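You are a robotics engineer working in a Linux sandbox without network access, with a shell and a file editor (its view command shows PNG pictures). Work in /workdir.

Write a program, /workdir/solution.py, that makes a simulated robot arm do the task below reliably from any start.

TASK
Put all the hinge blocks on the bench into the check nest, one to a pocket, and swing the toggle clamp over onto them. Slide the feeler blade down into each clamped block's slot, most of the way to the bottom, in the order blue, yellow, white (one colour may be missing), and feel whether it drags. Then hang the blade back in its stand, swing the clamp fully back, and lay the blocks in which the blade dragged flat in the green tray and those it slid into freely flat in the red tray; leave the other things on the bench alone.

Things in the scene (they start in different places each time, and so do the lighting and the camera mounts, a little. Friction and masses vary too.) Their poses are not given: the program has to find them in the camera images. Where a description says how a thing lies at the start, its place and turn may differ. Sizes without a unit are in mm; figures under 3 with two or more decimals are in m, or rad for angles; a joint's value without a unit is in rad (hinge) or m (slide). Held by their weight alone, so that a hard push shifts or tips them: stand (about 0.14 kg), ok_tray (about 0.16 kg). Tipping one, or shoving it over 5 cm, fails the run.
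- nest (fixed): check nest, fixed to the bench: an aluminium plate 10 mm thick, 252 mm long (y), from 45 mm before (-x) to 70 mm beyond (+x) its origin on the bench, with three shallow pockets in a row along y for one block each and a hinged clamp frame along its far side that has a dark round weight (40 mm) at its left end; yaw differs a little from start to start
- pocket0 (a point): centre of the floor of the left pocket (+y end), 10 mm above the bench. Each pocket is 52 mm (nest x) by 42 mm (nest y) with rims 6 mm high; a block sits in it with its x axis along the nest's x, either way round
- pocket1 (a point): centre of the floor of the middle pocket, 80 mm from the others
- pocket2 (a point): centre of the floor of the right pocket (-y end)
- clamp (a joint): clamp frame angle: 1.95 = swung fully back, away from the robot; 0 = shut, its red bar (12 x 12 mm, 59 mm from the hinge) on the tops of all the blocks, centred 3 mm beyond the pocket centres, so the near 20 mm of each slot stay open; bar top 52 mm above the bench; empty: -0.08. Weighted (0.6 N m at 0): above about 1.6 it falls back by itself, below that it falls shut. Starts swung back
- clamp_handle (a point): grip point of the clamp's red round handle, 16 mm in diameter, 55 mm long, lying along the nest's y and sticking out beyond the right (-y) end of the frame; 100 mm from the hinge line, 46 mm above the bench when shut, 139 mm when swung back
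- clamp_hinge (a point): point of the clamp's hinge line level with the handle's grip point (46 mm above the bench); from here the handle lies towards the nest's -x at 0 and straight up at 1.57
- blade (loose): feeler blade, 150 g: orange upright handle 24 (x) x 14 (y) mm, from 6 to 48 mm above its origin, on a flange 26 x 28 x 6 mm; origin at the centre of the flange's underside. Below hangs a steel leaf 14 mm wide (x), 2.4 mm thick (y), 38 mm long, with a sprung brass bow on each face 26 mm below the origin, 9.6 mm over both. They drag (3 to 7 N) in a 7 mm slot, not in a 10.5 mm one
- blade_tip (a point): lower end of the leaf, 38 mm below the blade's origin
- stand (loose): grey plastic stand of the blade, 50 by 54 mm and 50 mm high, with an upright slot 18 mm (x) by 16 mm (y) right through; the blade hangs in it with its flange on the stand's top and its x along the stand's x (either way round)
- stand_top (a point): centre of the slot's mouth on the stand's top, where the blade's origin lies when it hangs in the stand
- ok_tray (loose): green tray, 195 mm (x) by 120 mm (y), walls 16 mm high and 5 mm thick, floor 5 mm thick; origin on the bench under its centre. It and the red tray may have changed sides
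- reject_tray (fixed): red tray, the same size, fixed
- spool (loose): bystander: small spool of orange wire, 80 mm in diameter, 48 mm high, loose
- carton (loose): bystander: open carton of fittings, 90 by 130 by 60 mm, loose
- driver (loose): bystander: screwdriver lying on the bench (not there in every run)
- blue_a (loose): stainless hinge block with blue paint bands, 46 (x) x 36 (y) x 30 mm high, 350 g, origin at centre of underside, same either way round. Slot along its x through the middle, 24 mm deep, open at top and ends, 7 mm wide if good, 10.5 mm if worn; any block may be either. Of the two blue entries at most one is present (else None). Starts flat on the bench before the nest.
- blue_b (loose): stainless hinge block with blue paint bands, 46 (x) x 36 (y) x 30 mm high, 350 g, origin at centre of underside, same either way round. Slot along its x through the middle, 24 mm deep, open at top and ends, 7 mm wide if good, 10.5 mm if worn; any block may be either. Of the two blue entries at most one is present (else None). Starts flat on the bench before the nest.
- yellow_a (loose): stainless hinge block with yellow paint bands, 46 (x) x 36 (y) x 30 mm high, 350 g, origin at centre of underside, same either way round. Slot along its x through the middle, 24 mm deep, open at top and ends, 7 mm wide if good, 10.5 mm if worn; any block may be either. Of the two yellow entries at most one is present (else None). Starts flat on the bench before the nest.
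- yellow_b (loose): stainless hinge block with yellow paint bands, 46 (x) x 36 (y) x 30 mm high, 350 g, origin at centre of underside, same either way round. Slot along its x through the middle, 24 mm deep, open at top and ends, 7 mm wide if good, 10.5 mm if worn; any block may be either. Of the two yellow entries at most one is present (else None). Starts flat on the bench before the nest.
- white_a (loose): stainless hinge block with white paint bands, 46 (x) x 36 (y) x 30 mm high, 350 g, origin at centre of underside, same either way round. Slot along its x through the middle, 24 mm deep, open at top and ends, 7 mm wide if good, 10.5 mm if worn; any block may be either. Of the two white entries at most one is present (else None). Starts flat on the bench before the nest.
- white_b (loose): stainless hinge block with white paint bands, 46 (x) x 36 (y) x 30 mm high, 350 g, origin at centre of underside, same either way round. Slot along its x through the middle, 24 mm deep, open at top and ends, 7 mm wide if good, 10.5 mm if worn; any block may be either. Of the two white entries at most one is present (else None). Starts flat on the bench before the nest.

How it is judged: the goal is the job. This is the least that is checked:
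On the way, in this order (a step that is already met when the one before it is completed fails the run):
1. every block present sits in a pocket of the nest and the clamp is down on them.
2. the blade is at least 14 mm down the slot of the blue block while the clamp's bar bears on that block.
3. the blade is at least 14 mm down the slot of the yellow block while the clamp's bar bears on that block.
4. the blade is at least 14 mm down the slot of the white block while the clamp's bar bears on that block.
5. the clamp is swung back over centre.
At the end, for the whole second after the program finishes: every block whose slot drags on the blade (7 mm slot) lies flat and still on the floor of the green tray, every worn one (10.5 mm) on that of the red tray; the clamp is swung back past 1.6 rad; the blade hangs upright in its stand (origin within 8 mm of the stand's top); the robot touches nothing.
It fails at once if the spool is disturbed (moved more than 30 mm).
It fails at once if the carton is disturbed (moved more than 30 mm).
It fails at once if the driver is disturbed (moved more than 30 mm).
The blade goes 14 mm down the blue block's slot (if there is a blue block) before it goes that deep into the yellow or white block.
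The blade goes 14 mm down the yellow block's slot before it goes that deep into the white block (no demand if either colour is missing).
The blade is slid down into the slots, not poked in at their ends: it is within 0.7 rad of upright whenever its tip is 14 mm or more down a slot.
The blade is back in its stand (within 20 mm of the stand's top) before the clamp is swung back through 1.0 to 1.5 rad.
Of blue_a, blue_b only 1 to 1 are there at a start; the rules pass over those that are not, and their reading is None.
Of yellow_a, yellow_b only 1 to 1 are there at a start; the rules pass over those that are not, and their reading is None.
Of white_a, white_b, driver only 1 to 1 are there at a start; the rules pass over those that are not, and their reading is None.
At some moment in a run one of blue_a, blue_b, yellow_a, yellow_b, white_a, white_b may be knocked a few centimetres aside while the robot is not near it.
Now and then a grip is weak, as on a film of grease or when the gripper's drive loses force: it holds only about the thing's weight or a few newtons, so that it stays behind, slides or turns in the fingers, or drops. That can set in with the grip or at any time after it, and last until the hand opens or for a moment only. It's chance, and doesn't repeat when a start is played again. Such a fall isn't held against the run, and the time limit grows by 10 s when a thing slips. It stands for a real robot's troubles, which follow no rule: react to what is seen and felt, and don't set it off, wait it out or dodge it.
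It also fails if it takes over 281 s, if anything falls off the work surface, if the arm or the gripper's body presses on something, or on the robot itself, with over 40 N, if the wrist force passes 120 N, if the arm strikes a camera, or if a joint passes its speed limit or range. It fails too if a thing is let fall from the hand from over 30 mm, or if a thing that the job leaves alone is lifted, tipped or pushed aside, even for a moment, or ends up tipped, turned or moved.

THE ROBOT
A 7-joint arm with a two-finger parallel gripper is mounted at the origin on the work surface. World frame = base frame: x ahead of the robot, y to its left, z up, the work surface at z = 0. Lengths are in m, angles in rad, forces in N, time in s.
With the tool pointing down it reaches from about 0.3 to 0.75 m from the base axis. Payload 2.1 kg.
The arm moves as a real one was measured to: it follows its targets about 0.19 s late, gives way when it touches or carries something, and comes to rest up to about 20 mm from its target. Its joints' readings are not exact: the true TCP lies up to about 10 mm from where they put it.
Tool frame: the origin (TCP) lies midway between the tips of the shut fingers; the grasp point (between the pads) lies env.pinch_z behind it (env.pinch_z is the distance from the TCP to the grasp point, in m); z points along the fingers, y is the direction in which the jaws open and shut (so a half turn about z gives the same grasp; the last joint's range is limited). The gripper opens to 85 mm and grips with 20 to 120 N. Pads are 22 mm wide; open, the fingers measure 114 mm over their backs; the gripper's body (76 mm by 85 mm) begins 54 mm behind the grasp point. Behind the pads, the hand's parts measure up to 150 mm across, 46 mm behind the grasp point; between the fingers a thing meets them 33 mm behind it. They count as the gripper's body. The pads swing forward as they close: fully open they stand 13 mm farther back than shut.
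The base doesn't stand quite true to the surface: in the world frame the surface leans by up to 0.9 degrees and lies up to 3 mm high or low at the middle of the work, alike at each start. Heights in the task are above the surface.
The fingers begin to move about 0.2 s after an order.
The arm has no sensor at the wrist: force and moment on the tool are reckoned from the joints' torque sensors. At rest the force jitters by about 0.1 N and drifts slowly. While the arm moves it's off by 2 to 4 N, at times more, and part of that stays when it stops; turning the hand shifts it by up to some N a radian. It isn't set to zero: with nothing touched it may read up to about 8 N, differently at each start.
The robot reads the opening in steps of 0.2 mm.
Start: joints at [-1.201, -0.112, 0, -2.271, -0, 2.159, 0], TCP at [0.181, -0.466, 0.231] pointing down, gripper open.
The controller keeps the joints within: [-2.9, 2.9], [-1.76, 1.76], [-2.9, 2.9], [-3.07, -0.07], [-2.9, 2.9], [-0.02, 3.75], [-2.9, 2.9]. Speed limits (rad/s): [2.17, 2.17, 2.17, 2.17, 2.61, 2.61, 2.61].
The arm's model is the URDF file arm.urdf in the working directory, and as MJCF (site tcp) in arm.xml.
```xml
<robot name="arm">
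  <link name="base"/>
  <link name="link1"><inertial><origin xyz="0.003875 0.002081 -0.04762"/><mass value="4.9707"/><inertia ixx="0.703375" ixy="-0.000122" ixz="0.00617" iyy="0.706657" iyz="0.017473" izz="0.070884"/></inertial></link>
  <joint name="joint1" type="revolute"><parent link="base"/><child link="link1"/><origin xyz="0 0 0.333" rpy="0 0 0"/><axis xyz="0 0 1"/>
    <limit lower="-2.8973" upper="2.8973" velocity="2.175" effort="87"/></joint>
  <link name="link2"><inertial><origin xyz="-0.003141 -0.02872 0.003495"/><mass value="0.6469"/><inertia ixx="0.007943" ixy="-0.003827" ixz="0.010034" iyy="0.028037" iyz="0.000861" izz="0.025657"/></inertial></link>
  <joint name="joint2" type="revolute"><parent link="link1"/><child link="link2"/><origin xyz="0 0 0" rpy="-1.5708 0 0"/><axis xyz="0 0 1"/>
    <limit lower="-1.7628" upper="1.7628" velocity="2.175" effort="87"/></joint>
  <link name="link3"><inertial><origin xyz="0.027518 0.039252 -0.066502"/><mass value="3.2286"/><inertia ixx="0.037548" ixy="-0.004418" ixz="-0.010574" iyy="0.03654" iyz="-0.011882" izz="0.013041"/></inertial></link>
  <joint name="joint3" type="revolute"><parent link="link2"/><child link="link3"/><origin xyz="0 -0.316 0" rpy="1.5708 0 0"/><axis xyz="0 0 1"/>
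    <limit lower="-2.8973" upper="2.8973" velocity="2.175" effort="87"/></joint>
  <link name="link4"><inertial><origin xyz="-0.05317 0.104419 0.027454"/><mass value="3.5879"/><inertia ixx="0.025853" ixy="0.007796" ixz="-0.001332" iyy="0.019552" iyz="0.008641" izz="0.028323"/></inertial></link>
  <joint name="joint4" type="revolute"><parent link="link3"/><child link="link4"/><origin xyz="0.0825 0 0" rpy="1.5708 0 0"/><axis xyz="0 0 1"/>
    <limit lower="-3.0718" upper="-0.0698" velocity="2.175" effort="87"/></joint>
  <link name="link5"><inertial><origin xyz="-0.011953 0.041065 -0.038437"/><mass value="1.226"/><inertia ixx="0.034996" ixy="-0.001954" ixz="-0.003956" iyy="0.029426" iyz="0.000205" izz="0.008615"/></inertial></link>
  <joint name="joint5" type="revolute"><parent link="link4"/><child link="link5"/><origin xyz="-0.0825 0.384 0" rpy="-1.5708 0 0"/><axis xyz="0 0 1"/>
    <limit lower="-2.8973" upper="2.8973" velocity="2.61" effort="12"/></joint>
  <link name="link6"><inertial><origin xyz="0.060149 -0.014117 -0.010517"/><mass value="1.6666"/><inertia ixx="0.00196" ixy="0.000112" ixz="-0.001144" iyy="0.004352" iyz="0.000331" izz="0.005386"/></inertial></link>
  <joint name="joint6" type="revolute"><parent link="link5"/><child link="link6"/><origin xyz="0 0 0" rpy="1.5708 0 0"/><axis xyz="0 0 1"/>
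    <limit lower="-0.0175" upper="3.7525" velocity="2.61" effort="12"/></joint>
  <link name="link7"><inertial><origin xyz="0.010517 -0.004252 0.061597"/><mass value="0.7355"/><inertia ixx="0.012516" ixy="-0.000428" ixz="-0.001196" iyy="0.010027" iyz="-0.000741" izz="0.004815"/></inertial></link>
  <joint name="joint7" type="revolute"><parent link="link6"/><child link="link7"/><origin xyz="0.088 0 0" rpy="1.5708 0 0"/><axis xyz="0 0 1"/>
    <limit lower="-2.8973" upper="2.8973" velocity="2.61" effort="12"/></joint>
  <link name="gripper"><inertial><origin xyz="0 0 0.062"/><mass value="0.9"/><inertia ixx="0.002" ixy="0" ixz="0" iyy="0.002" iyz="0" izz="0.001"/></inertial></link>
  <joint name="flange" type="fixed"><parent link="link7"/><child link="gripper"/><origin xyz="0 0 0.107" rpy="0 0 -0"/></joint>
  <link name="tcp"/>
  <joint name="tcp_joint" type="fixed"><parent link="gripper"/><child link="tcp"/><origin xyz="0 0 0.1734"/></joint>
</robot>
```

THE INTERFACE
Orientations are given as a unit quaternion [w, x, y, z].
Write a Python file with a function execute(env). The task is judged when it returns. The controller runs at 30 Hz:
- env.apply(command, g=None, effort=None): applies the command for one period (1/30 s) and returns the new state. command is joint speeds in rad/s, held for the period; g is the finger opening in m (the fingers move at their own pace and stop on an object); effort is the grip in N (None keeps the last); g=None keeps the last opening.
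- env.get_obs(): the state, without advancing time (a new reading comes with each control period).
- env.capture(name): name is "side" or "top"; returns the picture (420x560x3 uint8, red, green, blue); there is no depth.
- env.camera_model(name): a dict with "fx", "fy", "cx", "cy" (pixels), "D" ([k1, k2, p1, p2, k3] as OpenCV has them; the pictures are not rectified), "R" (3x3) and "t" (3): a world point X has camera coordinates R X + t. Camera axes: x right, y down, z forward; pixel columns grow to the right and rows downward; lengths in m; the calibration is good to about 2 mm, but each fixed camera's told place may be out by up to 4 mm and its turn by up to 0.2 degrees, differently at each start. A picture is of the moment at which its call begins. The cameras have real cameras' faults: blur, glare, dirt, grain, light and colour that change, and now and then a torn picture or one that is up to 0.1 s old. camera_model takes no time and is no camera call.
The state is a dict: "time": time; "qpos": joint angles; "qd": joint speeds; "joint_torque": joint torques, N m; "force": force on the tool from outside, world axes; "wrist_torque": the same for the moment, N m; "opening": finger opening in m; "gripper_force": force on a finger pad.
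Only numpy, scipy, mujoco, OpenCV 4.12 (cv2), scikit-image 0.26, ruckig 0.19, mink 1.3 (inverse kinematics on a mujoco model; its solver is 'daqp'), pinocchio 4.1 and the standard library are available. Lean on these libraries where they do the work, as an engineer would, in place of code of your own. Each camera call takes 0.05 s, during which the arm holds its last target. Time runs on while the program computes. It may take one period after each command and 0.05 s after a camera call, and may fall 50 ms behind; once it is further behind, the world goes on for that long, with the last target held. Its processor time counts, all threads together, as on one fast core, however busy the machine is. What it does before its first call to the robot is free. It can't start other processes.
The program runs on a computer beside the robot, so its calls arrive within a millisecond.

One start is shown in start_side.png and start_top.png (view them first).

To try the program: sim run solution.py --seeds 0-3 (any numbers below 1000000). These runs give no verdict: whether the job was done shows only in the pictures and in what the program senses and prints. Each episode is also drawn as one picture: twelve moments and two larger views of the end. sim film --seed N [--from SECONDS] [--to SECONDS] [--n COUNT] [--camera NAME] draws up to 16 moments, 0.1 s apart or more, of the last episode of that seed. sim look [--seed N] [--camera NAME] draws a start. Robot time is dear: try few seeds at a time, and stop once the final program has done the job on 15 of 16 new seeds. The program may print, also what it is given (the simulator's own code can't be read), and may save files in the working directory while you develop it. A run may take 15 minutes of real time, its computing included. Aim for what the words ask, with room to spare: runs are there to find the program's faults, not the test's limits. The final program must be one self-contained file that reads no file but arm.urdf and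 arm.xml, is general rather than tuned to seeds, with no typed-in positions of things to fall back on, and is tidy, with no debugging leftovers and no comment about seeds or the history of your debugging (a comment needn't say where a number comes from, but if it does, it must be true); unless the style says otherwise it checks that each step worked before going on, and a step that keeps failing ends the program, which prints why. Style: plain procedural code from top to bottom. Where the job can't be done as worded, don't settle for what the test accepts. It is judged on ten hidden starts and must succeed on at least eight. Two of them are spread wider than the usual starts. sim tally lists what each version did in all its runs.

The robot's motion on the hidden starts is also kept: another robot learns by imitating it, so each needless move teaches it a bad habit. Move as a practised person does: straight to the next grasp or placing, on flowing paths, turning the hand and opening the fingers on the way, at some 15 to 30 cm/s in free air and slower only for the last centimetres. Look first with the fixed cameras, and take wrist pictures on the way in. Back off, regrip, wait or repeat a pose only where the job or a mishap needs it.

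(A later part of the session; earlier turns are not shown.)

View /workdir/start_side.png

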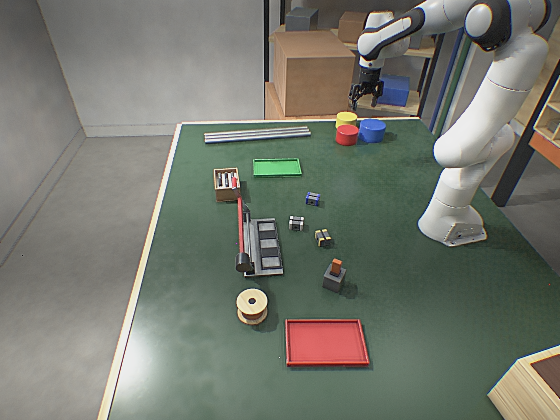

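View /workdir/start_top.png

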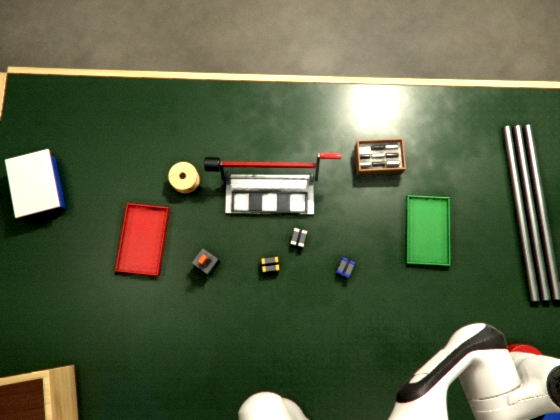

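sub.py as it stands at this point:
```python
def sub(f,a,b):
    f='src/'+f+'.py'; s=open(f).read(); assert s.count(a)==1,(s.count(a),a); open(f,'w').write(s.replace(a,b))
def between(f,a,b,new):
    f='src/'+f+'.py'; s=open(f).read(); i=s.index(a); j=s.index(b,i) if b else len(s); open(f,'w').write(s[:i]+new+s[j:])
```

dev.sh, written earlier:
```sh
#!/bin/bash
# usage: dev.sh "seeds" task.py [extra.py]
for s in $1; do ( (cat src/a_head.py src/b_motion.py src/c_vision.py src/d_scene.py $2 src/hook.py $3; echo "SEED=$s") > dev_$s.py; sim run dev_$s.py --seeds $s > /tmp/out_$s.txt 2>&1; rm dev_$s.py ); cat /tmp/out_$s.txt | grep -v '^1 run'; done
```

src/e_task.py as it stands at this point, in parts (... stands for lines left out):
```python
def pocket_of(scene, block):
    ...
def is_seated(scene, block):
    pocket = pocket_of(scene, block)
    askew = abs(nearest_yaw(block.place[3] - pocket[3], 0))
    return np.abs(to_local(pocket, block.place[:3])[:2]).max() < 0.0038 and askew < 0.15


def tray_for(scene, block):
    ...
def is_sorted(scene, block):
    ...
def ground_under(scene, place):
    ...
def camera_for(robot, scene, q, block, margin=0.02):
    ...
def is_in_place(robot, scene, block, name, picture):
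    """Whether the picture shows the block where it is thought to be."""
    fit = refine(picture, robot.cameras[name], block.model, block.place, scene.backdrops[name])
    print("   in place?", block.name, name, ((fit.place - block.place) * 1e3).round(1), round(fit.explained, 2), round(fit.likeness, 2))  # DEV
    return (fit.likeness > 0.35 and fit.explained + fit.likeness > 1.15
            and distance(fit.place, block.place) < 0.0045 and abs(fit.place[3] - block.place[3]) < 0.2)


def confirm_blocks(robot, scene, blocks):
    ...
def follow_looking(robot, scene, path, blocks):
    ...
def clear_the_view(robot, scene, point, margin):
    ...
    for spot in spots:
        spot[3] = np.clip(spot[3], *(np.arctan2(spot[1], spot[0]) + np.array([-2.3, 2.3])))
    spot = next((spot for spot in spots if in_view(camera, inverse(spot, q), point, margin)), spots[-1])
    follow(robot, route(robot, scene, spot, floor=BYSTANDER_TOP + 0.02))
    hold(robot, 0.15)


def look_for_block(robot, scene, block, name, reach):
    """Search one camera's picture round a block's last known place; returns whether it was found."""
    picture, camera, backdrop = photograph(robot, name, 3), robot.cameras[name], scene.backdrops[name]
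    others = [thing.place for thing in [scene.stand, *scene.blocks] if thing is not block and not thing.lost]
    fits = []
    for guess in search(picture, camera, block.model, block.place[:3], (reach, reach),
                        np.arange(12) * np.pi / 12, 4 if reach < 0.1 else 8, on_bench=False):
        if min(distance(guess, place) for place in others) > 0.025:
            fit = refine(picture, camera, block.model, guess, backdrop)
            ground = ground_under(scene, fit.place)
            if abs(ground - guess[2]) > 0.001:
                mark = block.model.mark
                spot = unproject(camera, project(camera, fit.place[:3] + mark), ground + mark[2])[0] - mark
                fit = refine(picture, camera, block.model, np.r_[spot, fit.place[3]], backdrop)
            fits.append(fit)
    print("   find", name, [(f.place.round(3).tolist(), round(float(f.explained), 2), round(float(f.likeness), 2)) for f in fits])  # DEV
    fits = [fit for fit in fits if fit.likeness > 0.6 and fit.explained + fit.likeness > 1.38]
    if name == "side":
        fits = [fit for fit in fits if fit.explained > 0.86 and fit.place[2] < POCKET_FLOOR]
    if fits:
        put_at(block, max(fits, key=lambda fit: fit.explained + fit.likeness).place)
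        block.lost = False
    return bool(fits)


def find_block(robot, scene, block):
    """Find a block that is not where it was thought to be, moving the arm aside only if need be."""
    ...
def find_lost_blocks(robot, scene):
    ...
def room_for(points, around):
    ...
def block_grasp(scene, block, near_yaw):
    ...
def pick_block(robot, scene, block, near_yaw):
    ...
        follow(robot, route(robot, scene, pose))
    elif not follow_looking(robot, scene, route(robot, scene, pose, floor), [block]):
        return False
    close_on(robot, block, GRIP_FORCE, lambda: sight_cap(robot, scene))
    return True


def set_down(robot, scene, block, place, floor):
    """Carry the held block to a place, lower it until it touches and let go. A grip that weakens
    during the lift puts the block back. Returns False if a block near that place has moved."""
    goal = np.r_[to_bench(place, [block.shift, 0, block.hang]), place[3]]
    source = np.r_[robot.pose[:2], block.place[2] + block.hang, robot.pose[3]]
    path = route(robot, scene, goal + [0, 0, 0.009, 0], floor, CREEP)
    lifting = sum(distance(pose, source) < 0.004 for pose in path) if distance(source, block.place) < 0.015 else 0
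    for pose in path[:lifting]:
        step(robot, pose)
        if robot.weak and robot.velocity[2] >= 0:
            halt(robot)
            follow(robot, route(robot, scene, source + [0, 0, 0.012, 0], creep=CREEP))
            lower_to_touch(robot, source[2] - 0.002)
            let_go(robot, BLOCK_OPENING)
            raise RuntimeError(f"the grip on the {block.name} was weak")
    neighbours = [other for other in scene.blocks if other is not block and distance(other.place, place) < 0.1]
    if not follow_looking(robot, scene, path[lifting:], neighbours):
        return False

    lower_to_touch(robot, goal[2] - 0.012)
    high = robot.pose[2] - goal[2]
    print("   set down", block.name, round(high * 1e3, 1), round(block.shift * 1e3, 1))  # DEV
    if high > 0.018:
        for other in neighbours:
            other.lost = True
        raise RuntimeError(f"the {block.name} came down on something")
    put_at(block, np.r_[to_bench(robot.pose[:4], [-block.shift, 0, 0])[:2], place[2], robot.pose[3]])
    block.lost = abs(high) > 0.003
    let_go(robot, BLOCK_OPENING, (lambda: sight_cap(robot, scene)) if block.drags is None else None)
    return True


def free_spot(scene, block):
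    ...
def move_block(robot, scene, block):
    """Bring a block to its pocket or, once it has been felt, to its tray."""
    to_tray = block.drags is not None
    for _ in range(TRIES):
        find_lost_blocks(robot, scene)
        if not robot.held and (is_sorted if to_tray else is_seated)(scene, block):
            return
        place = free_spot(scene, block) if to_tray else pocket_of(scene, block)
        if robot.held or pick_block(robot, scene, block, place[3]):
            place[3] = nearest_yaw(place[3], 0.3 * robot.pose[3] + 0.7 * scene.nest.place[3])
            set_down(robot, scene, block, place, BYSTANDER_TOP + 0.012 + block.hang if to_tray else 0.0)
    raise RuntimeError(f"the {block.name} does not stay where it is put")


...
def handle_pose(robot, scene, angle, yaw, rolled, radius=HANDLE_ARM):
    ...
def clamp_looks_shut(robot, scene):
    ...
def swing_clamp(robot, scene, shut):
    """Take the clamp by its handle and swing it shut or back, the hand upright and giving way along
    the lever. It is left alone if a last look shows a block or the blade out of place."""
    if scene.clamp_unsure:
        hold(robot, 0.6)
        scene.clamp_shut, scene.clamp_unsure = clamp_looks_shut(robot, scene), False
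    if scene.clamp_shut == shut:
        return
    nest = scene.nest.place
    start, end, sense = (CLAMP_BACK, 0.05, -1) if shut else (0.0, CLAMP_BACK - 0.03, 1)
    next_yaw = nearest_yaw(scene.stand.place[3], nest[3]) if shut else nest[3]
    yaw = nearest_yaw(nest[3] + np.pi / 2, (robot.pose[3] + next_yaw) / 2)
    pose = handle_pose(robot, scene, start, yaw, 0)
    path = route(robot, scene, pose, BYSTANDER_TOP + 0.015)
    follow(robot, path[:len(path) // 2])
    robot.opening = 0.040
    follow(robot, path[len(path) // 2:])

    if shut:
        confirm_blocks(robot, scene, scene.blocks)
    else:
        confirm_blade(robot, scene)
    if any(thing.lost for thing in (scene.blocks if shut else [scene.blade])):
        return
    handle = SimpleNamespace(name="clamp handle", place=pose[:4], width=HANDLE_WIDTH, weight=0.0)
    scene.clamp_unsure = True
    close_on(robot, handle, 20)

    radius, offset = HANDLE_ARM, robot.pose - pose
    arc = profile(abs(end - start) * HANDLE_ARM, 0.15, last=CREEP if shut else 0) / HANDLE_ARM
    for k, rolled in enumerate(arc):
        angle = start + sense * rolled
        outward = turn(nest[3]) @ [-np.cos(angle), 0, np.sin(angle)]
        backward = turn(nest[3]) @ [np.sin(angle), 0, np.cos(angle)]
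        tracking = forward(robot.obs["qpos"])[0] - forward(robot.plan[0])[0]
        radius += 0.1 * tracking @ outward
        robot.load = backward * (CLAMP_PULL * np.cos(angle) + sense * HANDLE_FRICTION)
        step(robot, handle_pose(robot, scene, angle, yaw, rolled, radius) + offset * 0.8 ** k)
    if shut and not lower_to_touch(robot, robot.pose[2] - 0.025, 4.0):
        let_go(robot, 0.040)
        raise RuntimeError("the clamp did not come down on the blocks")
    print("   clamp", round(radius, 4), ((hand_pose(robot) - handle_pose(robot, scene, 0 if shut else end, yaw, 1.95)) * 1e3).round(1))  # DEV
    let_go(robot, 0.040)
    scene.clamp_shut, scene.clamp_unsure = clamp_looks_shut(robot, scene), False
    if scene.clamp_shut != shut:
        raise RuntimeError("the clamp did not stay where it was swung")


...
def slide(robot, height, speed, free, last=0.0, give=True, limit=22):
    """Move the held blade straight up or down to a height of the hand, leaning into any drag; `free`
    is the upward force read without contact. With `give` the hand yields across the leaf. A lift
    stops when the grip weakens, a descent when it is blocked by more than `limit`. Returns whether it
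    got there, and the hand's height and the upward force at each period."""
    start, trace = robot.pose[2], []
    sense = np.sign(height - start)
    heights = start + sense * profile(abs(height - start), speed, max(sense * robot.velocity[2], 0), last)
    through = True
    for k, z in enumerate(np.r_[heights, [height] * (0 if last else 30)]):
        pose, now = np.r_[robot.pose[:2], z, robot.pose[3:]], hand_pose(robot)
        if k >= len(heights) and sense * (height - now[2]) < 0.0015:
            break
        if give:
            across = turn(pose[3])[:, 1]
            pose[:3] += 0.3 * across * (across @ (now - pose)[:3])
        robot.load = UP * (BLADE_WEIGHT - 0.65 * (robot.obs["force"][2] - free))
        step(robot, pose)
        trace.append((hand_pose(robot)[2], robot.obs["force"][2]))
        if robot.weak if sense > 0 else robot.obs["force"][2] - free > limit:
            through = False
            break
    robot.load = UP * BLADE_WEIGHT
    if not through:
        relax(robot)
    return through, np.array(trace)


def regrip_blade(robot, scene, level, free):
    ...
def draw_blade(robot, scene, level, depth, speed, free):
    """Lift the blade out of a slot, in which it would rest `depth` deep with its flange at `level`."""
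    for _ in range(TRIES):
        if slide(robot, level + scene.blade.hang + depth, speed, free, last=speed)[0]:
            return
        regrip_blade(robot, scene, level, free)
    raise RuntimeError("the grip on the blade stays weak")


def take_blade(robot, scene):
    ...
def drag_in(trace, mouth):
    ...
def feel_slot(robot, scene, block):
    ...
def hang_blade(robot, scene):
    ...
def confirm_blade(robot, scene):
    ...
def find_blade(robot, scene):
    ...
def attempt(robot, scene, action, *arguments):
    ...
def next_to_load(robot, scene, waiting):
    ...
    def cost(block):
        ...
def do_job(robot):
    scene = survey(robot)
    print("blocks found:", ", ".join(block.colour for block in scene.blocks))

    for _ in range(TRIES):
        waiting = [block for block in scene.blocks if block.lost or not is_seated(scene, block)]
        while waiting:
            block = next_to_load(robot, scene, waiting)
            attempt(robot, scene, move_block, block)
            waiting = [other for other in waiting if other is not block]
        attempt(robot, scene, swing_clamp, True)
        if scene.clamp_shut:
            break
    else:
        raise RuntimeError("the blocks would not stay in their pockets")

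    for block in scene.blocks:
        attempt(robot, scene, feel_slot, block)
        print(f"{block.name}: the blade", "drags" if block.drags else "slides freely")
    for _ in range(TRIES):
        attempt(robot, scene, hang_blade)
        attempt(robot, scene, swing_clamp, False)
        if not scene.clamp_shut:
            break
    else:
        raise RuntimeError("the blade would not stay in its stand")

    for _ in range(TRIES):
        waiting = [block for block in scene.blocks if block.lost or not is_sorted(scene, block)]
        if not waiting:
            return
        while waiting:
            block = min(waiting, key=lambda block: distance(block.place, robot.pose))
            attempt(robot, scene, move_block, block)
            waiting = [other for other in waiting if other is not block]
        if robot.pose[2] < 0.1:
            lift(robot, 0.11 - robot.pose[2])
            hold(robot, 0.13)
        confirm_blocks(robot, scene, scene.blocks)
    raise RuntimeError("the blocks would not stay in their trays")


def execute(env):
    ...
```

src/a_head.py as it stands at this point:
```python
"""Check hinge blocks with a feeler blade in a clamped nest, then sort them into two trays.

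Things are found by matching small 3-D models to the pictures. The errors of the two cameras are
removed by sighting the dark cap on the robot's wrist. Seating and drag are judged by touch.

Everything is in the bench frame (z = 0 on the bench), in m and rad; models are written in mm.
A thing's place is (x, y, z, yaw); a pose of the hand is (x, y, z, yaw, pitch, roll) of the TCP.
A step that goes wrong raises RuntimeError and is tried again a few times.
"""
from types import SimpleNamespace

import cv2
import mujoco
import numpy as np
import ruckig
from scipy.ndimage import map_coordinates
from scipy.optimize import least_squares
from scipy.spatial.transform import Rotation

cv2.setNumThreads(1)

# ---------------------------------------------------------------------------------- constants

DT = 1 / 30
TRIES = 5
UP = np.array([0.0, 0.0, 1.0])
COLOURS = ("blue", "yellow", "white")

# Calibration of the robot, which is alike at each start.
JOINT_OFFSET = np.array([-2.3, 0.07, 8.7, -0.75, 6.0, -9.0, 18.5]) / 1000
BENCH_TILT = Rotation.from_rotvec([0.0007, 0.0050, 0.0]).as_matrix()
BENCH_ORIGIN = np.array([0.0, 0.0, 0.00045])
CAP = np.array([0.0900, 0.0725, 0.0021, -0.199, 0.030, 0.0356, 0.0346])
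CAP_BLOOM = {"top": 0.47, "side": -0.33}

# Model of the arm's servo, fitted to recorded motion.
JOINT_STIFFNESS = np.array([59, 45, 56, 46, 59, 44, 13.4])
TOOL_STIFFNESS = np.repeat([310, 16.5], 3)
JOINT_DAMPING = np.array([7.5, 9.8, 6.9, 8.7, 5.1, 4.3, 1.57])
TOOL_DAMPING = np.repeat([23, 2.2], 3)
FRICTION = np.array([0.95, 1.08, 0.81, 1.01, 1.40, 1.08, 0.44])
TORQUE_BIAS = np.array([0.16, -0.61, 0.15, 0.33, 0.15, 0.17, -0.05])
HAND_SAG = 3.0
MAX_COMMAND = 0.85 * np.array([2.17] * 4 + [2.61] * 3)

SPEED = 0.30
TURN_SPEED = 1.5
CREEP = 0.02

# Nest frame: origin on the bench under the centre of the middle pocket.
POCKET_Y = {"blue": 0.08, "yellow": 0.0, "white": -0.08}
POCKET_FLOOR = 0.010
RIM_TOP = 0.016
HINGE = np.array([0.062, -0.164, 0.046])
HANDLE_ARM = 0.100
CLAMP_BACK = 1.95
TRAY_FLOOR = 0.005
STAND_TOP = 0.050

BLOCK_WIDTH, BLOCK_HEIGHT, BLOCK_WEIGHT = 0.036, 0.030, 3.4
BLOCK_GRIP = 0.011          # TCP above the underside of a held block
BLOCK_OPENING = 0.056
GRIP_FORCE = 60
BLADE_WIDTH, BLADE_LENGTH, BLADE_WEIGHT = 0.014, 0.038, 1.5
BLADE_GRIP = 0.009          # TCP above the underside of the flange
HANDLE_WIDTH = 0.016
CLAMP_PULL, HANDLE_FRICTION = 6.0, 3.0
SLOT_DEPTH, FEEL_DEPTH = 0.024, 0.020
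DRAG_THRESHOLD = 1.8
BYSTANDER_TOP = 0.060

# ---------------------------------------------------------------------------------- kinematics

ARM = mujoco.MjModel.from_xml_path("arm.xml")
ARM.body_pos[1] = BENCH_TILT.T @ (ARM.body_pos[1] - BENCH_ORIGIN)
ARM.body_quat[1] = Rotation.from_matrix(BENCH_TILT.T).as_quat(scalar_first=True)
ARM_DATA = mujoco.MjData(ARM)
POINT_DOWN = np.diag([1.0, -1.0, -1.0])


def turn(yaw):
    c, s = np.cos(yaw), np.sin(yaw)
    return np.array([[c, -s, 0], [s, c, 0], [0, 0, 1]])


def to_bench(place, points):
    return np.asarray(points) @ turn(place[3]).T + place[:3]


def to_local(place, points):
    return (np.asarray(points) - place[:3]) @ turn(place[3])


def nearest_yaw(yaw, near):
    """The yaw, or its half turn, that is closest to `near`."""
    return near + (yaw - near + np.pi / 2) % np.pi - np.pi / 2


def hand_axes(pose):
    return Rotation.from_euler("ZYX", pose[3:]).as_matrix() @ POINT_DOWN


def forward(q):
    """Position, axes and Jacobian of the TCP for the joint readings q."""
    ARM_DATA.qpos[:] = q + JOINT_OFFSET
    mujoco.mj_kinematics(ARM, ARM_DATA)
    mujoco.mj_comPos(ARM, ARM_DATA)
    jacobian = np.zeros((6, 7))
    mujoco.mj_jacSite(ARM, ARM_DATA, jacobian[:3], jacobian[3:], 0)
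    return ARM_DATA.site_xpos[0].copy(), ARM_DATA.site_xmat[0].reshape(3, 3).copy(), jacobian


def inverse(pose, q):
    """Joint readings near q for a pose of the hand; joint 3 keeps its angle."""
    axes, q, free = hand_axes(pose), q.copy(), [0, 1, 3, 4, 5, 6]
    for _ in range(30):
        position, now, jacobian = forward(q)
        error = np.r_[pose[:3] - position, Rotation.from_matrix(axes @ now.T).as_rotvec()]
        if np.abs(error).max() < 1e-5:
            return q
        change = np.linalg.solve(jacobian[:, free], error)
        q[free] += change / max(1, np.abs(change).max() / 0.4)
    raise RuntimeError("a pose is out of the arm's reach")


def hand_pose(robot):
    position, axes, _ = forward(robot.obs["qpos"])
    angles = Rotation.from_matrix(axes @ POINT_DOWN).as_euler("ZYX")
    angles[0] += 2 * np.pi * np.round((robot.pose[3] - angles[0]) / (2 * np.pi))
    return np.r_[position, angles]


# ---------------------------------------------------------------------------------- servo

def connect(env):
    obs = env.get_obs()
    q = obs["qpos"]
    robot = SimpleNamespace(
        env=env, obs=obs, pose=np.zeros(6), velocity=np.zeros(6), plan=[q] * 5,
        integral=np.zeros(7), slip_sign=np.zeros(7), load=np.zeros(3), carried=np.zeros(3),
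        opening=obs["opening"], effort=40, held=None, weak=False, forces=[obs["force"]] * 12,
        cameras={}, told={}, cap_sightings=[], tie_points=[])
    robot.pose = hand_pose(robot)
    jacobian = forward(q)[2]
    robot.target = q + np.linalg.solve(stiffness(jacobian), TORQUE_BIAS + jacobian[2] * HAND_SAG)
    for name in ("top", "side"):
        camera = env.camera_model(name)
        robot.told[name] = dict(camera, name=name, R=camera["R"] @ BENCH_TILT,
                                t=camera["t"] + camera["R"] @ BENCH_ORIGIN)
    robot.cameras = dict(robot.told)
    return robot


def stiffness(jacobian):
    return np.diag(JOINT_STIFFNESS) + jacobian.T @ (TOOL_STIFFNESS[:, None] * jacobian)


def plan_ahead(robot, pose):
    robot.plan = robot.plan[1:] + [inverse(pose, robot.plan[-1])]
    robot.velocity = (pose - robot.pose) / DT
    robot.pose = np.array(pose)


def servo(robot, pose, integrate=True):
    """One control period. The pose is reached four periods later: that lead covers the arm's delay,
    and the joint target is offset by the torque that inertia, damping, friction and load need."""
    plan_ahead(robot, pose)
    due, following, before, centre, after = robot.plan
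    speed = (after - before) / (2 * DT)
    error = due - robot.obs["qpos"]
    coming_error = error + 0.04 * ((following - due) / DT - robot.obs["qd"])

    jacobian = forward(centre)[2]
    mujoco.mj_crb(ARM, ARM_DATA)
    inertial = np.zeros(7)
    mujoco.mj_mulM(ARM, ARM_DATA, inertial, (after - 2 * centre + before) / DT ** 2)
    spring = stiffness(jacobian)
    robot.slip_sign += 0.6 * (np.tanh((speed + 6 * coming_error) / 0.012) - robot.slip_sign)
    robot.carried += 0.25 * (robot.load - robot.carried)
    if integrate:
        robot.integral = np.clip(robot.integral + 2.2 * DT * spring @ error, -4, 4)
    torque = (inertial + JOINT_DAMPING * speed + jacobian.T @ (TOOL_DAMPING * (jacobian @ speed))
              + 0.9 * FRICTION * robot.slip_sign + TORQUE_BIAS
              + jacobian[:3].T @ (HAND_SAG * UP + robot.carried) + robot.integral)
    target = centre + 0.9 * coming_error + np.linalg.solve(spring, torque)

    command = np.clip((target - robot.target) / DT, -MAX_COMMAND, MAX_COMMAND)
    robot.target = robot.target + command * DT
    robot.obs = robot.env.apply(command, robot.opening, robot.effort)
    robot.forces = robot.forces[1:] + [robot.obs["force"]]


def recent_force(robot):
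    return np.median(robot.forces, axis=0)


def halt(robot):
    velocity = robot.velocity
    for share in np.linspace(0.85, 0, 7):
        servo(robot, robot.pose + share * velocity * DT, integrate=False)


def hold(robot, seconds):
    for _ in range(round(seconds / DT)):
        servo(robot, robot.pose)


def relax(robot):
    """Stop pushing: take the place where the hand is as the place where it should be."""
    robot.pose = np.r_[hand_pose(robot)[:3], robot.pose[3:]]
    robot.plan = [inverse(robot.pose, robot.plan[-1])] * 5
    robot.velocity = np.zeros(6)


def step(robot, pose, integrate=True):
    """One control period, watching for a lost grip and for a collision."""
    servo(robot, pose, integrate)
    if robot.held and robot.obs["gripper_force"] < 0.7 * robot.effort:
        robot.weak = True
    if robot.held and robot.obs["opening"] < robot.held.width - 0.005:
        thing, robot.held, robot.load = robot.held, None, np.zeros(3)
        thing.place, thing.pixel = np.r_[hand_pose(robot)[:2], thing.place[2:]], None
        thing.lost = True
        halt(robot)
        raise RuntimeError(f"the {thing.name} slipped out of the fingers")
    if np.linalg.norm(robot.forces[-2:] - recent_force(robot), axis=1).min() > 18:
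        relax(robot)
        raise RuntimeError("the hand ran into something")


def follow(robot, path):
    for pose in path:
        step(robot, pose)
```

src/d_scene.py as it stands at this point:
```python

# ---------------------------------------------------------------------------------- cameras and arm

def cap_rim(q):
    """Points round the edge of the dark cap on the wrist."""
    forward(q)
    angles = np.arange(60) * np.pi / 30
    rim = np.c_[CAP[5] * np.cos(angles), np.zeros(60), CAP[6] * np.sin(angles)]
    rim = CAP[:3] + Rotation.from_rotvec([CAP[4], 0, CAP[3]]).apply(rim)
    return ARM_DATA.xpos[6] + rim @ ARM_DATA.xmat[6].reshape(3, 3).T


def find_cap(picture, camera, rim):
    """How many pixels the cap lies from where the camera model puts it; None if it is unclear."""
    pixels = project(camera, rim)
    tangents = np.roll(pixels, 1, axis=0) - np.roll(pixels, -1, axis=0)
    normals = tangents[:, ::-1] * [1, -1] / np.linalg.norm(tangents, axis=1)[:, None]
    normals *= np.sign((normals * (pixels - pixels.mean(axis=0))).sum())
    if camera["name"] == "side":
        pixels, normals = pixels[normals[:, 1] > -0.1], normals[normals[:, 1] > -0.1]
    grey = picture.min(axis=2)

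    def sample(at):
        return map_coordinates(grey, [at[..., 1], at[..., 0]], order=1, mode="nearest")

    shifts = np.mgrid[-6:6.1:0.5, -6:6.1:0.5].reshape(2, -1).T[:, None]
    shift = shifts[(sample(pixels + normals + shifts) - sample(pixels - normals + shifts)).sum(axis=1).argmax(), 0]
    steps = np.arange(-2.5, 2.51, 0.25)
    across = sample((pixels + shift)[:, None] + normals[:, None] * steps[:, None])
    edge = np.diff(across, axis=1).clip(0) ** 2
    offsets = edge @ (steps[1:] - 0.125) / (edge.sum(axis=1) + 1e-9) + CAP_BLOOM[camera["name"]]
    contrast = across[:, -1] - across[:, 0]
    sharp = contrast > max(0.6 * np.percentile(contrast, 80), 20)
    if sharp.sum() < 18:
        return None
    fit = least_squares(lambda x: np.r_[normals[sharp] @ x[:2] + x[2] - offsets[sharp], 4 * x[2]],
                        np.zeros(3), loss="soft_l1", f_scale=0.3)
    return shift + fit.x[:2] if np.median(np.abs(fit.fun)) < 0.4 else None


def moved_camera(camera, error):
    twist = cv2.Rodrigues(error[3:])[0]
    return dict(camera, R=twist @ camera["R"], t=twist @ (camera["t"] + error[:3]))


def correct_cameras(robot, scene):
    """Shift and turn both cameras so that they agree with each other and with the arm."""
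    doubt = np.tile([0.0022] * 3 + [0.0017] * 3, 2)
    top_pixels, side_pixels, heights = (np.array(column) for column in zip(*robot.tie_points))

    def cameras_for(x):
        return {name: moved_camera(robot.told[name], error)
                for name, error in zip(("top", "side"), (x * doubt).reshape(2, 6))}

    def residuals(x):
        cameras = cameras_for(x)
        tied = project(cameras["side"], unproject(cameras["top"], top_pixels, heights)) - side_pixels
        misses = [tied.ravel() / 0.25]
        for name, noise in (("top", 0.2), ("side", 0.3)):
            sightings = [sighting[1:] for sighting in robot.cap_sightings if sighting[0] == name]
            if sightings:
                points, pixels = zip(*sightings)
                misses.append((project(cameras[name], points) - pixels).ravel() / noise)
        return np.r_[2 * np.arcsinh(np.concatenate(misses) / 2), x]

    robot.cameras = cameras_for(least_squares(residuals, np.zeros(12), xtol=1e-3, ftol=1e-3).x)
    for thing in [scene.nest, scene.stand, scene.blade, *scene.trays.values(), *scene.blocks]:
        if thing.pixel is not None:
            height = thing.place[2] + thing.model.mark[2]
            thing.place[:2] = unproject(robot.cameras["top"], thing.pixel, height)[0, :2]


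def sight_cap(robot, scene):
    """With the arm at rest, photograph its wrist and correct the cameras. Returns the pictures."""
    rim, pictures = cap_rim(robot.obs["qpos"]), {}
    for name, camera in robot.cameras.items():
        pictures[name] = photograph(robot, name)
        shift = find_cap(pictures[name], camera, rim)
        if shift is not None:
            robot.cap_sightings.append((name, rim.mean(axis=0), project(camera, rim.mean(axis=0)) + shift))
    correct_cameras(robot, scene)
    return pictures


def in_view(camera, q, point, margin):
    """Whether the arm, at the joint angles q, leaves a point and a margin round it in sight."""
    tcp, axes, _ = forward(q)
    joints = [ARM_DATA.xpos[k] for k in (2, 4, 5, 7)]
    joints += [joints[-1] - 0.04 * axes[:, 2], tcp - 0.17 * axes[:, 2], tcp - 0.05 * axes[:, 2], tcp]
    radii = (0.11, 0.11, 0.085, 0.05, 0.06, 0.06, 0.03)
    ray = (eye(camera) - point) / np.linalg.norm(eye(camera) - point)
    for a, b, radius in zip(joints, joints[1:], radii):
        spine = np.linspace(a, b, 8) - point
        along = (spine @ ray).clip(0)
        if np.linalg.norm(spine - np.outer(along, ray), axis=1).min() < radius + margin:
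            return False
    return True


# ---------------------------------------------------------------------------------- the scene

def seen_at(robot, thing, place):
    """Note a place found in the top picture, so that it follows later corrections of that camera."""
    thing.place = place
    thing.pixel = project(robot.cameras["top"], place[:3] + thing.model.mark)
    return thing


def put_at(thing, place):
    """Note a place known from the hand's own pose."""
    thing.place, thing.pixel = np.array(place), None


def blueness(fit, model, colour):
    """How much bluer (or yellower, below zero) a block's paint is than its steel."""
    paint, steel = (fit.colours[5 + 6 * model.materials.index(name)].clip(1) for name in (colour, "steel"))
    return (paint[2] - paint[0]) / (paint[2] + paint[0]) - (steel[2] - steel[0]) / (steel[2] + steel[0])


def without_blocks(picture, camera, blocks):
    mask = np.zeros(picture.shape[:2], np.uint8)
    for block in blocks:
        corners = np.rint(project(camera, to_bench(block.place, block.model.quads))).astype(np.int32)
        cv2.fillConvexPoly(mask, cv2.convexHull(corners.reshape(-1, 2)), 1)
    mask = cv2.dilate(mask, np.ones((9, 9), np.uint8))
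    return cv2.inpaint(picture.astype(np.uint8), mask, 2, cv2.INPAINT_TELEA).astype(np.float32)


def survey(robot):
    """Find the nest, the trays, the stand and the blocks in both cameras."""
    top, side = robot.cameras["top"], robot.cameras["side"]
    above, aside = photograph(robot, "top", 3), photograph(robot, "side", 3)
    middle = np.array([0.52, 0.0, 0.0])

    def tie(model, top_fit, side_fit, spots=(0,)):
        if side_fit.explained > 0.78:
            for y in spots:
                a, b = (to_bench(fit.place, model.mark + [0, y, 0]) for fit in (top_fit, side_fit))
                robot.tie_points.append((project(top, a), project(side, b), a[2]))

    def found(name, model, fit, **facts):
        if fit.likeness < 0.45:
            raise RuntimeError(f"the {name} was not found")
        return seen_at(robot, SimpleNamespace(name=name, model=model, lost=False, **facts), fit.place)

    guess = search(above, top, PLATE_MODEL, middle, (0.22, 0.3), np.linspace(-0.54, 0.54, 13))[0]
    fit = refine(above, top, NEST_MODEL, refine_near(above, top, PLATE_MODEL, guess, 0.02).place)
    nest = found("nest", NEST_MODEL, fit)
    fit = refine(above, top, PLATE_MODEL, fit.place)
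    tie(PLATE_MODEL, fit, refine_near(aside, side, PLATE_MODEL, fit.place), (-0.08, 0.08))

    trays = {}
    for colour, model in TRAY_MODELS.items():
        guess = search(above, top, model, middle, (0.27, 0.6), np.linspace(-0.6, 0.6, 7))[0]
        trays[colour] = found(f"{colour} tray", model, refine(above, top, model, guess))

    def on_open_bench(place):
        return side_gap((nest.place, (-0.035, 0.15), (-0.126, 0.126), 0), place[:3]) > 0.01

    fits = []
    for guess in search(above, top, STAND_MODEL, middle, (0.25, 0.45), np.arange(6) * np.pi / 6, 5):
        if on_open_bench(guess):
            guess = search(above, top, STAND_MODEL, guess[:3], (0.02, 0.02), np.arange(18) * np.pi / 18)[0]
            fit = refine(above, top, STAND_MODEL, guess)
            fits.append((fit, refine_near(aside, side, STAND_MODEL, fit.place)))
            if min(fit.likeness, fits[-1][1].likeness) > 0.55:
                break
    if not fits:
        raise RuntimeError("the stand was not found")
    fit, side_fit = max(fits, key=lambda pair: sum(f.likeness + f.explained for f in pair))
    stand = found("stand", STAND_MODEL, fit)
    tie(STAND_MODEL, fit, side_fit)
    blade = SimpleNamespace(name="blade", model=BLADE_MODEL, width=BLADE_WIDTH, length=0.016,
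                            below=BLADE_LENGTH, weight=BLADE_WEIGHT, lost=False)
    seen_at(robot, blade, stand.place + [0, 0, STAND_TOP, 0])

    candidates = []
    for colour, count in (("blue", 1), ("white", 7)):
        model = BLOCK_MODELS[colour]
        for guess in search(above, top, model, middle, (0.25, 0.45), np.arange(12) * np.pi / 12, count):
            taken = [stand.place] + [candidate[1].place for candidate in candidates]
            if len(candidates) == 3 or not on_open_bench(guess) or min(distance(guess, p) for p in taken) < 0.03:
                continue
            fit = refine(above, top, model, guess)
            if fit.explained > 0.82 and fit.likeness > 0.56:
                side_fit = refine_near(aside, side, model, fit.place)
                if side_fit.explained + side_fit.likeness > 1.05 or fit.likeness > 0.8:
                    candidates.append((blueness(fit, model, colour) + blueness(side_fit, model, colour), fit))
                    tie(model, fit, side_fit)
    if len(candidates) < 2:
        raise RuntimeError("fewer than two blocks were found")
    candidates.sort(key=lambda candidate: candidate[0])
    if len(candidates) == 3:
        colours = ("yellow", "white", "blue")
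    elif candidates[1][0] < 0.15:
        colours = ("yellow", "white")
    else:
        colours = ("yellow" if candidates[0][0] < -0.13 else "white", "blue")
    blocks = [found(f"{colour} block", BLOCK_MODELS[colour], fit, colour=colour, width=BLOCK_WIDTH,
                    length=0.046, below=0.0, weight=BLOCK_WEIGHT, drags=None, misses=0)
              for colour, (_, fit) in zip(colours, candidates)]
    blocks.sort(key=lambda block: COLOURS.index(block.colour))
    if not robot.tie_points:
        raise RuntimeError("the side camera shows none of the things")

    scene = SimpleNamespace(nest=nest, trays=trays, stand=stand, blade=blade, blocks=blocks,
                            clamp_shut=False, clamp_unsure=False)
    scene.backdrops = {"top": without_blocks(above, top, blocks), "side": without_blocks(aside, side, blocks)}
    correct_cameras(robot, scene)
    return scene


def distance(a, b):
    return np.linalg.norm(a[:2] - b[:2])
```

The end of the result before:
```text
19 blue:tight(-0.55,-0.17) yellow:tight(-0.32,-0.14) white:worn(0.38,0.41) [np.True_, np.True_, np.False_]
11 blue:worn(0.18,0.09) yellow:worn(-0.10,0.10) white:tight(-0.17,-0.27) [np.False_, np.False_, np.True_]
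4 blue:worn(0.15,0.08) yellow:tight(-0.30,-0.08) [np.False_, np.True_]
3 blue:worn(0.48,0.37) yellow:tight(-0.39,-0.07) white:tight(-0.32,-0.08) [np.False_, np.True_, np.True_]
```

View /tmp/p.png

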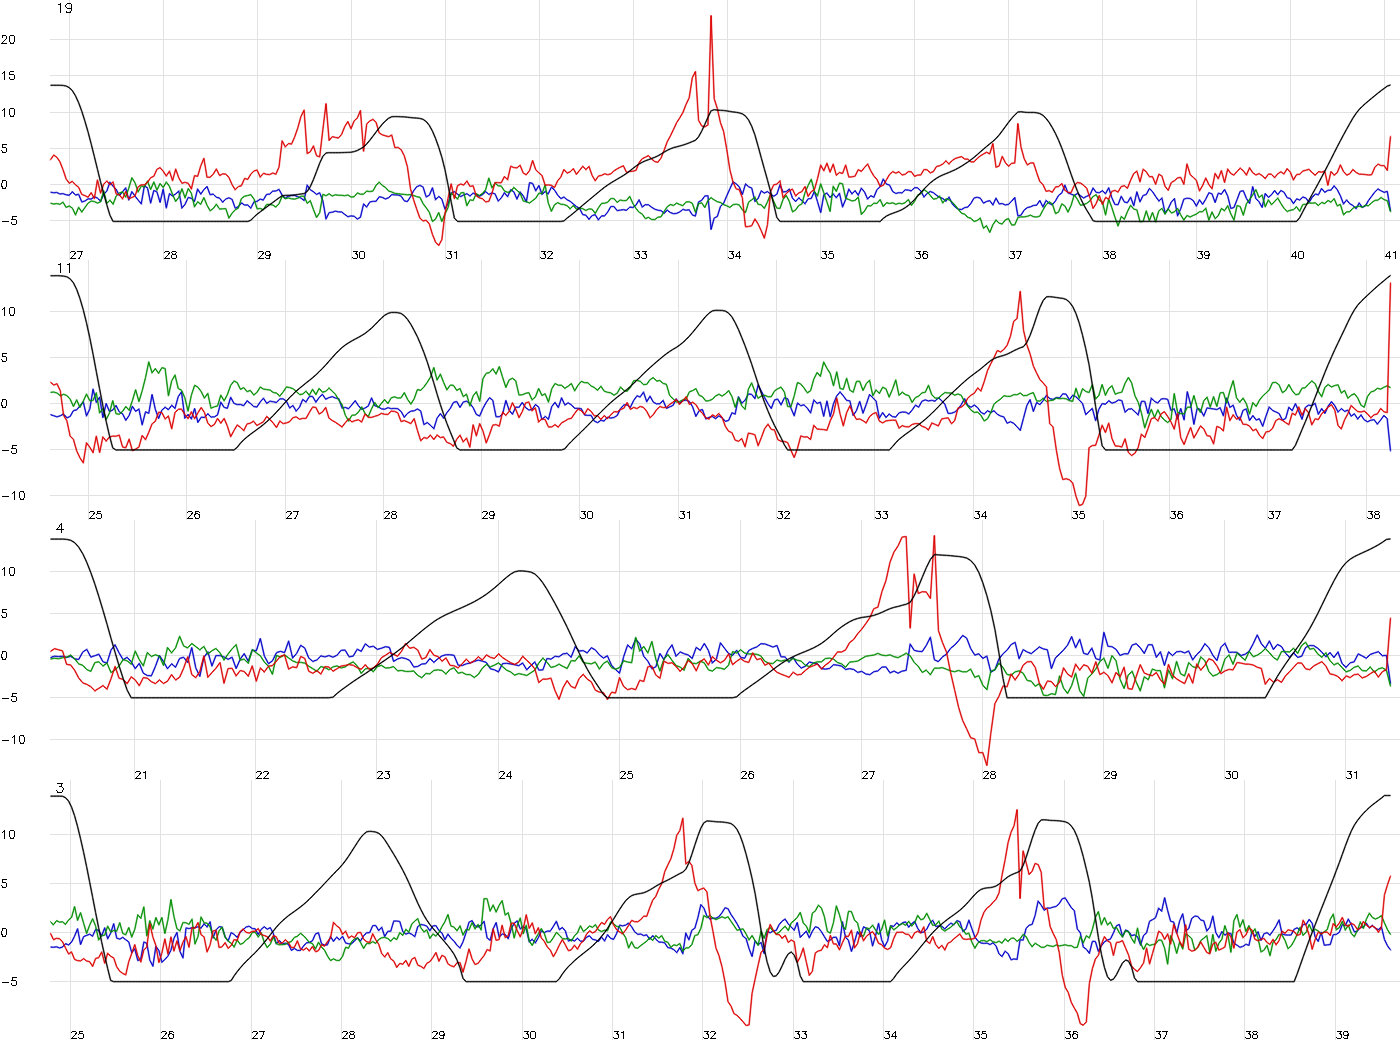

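```bash
cd /workdir; python3 - <<'E'
from sub import *
sub('e_task','''        step(robot, pose)
        trace.append''','''        step(robot, pose, integrate=k >= len(heights))
        trace.append''')
sub('a_head','DRAG_THRESHOLD = 1.8','DRAG_THRESHOLD = 2.2')
sub('e_task','''        place = free_spot(scene, block) if to_tray else pocket_of(scene, block)
        if robot.held or pick_block(robot, scene, block, place[3]):
''','''        if robot.held or pick_block(robot, scene, block, scene.nest.place[3]):
            place = free_spot(scene, block) if to_tray else pocket_of(scene, block)
''')
sub('e_task','''    lower_to_touch(robot, goal[2] - 0.012)
    high =''','''    lower_to_touch(robot, goal[2] - 0.012)
    if block.drags is None and 0.003 < robot.pose[2] - goal[2] < 0.012:
        work_into_pocket(robot)
    high =''')
sub('e_task','def set_down(','''def work_into_pocket(robot):
    """Slide a block that may be resting on the rim round a small circle, pressing lightly, until it
    drops in."""
    centre = robot.pose.copy()
    for share in np.linspace(0, 1, 50):
        radius, angle = 0.0045 * min(1, 6 * share, 6 - 6 * share), 3 * np.pi * share
        step(robot, centre + [radius * np.cos(angle), radius * np.sin(angle), -0.007, 0, 0, 0], integrate=False)
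        if hand_pose(robot)[2] < centre[2] - 0.003:
            break
    for _ in range(6):
        step(robot, np.r_[hand_pose(robot)[:2], robot.pose[2:]], integrate=False)
    relax(robot)


def set_down(''')
sub('e_task','''    return np.abs(to_local(pocket, block.place[:3])[:2]).max() < 0.0038 and askew < 0.15''','''    return np.all(np.abs(to_local(pocket, block.place[:3])) < [0.0042, 0.0042, 0.002]) and askew < 0.15''')
sub('e_task','''    if fits:
        put_at(block, max(fits, key=lambda fit: fit.explained + fit.likeness).place)
        block.lost = False
    return bool(fits)
''','''    if fits:
        put_at(block, max(fits, key=lambda fit: fit.explained + fit.likeness).place)
        block.lost = False
        if name == "top":
            measure_height(robot, scene, block)
    return bool(fits)
''')
sub('e_task','def look_for_block(','''def measure_height(robot, scene, block):
    """Raise a block found from above if the side camera shows it perched on a rim or a wall."""
    top, side, mark = robot.cameras["top"], robot.cameras["side"], block.model.mark
    if in_view(side, robot.obs["qpos"], block.place[:3] + mark, 0.015):
        fit = refine(photograph(robot, "side", 3), side, block.model, block.place, scene.backdrops["side"])
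        points = [place[:3] + mark for place in (block.place, fit.place)]
        slopes = [(eye(camera) - point) / (eye(camera) - point)[2] for camera, point in zip((top, side), points)]
        spread = slopes[0] - slopes[1]
        rise = (points[1] - points[0]) @ spread / (spread @ spread)
        print("   height", round(rise * 1e3, 1), round(fit.explained, 2))  # DEV
        if fit.explained > 0.7 and abs(rise) > 0.0024:
            block.place[:3] += slopes[0] * max(rise, -block.place[2])


def look_for_block(''')
sub('e_task','''    let_go(robot, 0.040)
    scene.clamp_shut, scene.clamp_unsure = clamp_looks_shut(robot, scene), False
''','''    proud = hand_pose(robot)[2] - handle_pose(robot, scene, 0, yaw, CLAMP_BACK)[2]
    scene.clamp_proud = shut and proud > 0.0045 and not robot.weak
    let_go(robot, 0.040)
    scene.clamp_shut, scene.clamp_unsure = clamp_looks_shut(robot, scene), False
''')
sub('d_scene','clamp_unsure=False)','clamp_unsure=False, clamp_proud=False)')
sub('e_task','''    for _ in range(TRIES):
        waiting = [block for block in scene.blocks if block.lost or not is_seated(scene, block)]
''','''    for _ in range(TRIES):
        waiting = [block for block in scene.blocks if block.lost or not is_seated(scene, block)]
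''')
sub('e_task','''        if scene.clamp_shut:
            break
    else:
        raise RuntimeError("the blocks would''','''        if scene.clamp_shut and not scene.clamp_proud:
            break
        if scene.clamp_shut:
            print("the clamp stopped short: a block stands proud")
            attempt(robot, scene, swing_clamp, False)
            for block in scene.blocks:
                block.lost = True
    else:
        raise RuntimeError("the blocks would''')
sub('e_task','''    return (fit.likeness > 0.35''','''    return (fit.likeness > 0.35''')
E
./dev.sh "2 19 5 6 7 8" src/e_task.py > /tmp/o.txt; grep -v 'in place\|redness\|drawn\|the blade [ds]' /tmp/o.txt; grep 'in place' /tmp/o.txt | awk '{print $(NF-1),$NF, $(NF-1)+$NF}' | sort -k3 -n | head -5
```

```text
seed 2: ran (70.09 s, 1.07 s of it while the program computed)
  peaks (forces smoothed over 0.04 s; joint_speed as a share of its limit): {'wrist_N': 10.05, 'joint_speed': 0.73}
  printed:
    [0.0] blocks found: blue, yellow, white
    [6.7]    set down white block -0.4 0.8
    [11.4]    set down blue block -0.2 0.4
    [16.0]    set down yellow block -0.5 0.7
    [21.2]    clamp 0.1013 [-0.4  2.  -0.1  0.6  0.3  2.8]
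    [28.9]    drag blue block 0.16 0.0191 1.4
    [32.2]    drag yellow block -0.33 0.0191 0.9
    [35.6]    drag white block -0.49 0.0188 1.6
    [39.0]    hung [-0.2  0.7 -0.   0. ]
    [42.0]    blade? side [-0.1  1.1 -0.   1.7] 0.96 0.82 197.86163530623023 134.68783879677358 95.46762612642713
    [44.2]    clamp 0.1005 [ 0.2 -2.7 -0.1 -0.6 -1.3  2.8]
    [50.7]    set down white block -0.3 0.3
    [58.0]    find top [([0.344, 0.459, 0.005, 0.224], 0.95, 0.95), ([0.311, 0.453, -0.0, 0.239], 0.42, 0.59), ([0.349, 0.436, 0.005, 0.206], 0.63, 0.5), ([0.414, 0.362, -0.0, -0.019], -1.54, 0.37)]
    [58.0]    height 0.8 0.93
    [60.6]    set down blue block -0.6 0.3
    [67.2]    set down yellow block -0.2 0.2
    [68.6] done
    weak: []
seed 19: ran (66.07 s, 1.1 s of it while the program computed)
  peaks (forces smoothed over 0.04 s; joint_speed as a share of its limit): {'wrist_N': 9.79, 'joint_speed': 0.67}
  printed:
    [0.0] blocks found: blue, yellow, white
    [6.9]    set down blue block -0.5 0.5
    [12.1]    set down white block -0.6 0.3
    [16.9]    set down yellow block -0.4 0.3
    [22.0]    clamp 0.1012 [-0.3  1.6 -0.   0.8 -0.5 -1.9]
    [30.0]    drag blue block 5.77 0.0186 9.8
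    [33.4]    drag yellow block 6.63 0.0195 10.6
    [36.7]    drag white block -0.53 0.0194 4.0
    [40.1]    hung [-0.3  1.   2.2  0. ]
    [43.2]    blade? side [ -0.1   1.   -0.  -43.2] 0.91 0.38 152.59825352616807 123.92891178097447 110.1602121787205
    [45.5]    clamp 0.1006 [ 0.  -2.2 -0.2  0.2  2.1 -2. ]
    [51.0]    set down white block 0.0 0.6
    [57.1]    set down yellow block -0.0 0.4
    [63.2]    set down blue block -0.0 -0.2
    [64.6] done
    weak: []
seed 5: ran (75.11 s, 1.21 s of it while the program computed)
  peaks (forces smoothed over 0.04 s; joint_speed as a share of its limit): {'wrist_N': 11.97, 'joint_speed': 0.55}
  printed:
    [0.0] blocks found: blue, yellow, white
    [7.5]    set down yellow block -0.2 0.3
    [11.8]    set down blue block -0.1 -0.5
    [16.9]    set down white block -0.0 -0.1
    [22.1]    clamp 0.0998 [ 0.9  1.6 -0.1  1.1  0.7  2.8]
    [29.4]    drag blue block 10.25 0.0188 13.3
    [32.8]    drag yellow block 9.62 0.0193 16.0
    [36.3]    drag white block 8.46 0.0201 13.3
    [39.3]    hung [-0.4 -0.2 -0.2  0. ]
    [41.9]    blade? side [ 0.1  0.4 -0.   7.1] 0.93 0.63 184.92510728018968 152.27359132656872 117.88146204177862
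    [44.1]    clamp 0.1006 [ 0.7 -1.9  0.1 -0.5 -0.3  2.7]
    [48.7] the grip on the white block was weak
    [53.4]    set down white block 0.3 -0.3
    [62.0]    find top [([0.526, -0.419, 0.005, 0.103], 0.94, 0.91), ([0.522, -0.382, 0.005, -0.045], 0.4, 0.39), ([0.569, -0.417, 0.005, 0.091], 0.79, 0.18), ([0.612, -0.287, -0.0, 0.044], -0.59, -0.11)]
    [62.0]    height -0.4 0.93
    [64.9]    set down yellow block 0.4 0.2
    [72.2]    set down blue block 0.3 0.1
    [73.7] done
    weak: [(47.3, 'white block', 26)]
seed 6: ran (59.38 s, 0.79 s of it while the program computed)
  peaks (forces smoothed over 0.04 s; joint_speed as a share of its limit): {'wrist_N': 10.99, 'joint_speed': 0.7}
  printed:
    [0.0] blocks found: blue, yellow
    [5.5] the blue block slipped out of the fingers
    [8.3]    find top [([0.534, -0.278, -0.0, 1.211], 0.96, 0.92), ([0.583, -0.307, -0.0, 2.456], 0.58, 0.35), ([0.515, -0.271, -0.0, 1.179], 0.49, 0.43), ([0.621, -0.263, -0.0, 0.569], 0.18, 0.22)]
    [8.3]    height -0.7 0.95
    [13.4]    set down blue block -0.4 -0.0
    [18.4]    set down yellow block -0.2 0.7
    [23.5]    clamp 0.1034 [-2.7  2.3 -0.2  0.7  0.5  2.3]
    [31.6]    drag blue block 7.79 0.0199 13.9
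    [35.0]    drag yellow block 8.75 0.0202 16.3
    [38.2]    hung [-0.7 -0.1 -0.2 -0. ]
    [41.3]    blade? side [  0.7   1.2   0.  -32.4] 0.94 0.7 173.74125188631243 138.35826391390776 91.74792689792382
    [43.5]    clamp 0.1002 [-0.4 -3.2 -0.8 -0.5 -3.4  1.4]
    [49.6]    set down yellow block 0.3 0.2
    [56.6]    set down blue block 0.2 0.3
    [58.0] done
    weak: [(5.0, 'blue block', 26)]
seed 7: ran (51.66 s, 1.16 s of it while the program computed)
  peaks (forces smoothed over 0.04 s; joint_speed as a share of its limit): {'wrist_N': 11.81, 'joint_speed': 0.67}
  printed:
    [0.0] blocks found: blue, yellow
    [7.0]    set down blue block -0.4 -0.1
    [11.7]    set down yellow block -0.6 -0.4
    [16.8]    clamp 0.1026 [-2.   2.  -0.3  1.  -0.5 -1.5]
    [24.7]    drag blue block 7.27 0.0201 10.7
    [28.1]    drag yellow block 7.5 0.0189 12.3
    [31.2]    hung [-0.3 -0.2 -0.1  0. ]
    [34.2]    blade? side [ -1.7  -0.2  -0.  -20.3] 0.95 0.64 205.93070390205955 164.7362349649437 104.82684500288697
    [36.4]    clamp 0.1002 [-0.2 -2.9 -0.8 -0.   2.1 -1.6]
    [42.4]    set down yellow block 0.1 0.3
    [48.8]    set down blue block 0.1 0.2
    [50.2] done
    weak: []
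seed 8: ran (50.38 s, 1.22 s of it while the program computed)
  peaks (forces smoothed over 0.04 s; joint_speed as a share of its limit): {'wrist_N': 11.19, 'joint_speed': 0.66}
  printed:
    [0.0] blocks found: blue, yellow
    [7.0]    set down blue block -0.3 0.7
    [12.2]    set down yellow block -0.5 -0.7
    [17.4]    clamp 0.1017 [-1.1  1.5 -0.1  0.5  0.1  1.9]
    [24.8]    drag blue block -0.39 0.019 1.1
    [28.2]    drag yellow block 7.39 0.0195 13.0
    [31.1]    hung [-0.7 -0.4 -0.2  0. ]
    [34.0]    blade? side [  0.3  -0.7  -0.  -57.1] 0.91 0.51 165.00968513509466 144.25994838910222 123.84156410072258
    [36.2]    clamp 0.1007 [ 0.2 -2.6 -0.1 -0.3 -3.4  1.7]
    [41.8]    set down yellow block -0.2 0.5
    [47.5]    set down blue block -0.2 0.1
    [48.9] done
    weak: []
0.3 -0.27 0.03
0.31 -0.26 0.05
0.38 0.45 0.83
0.38 0.45 0.83
0.65 0.56 1.21
```

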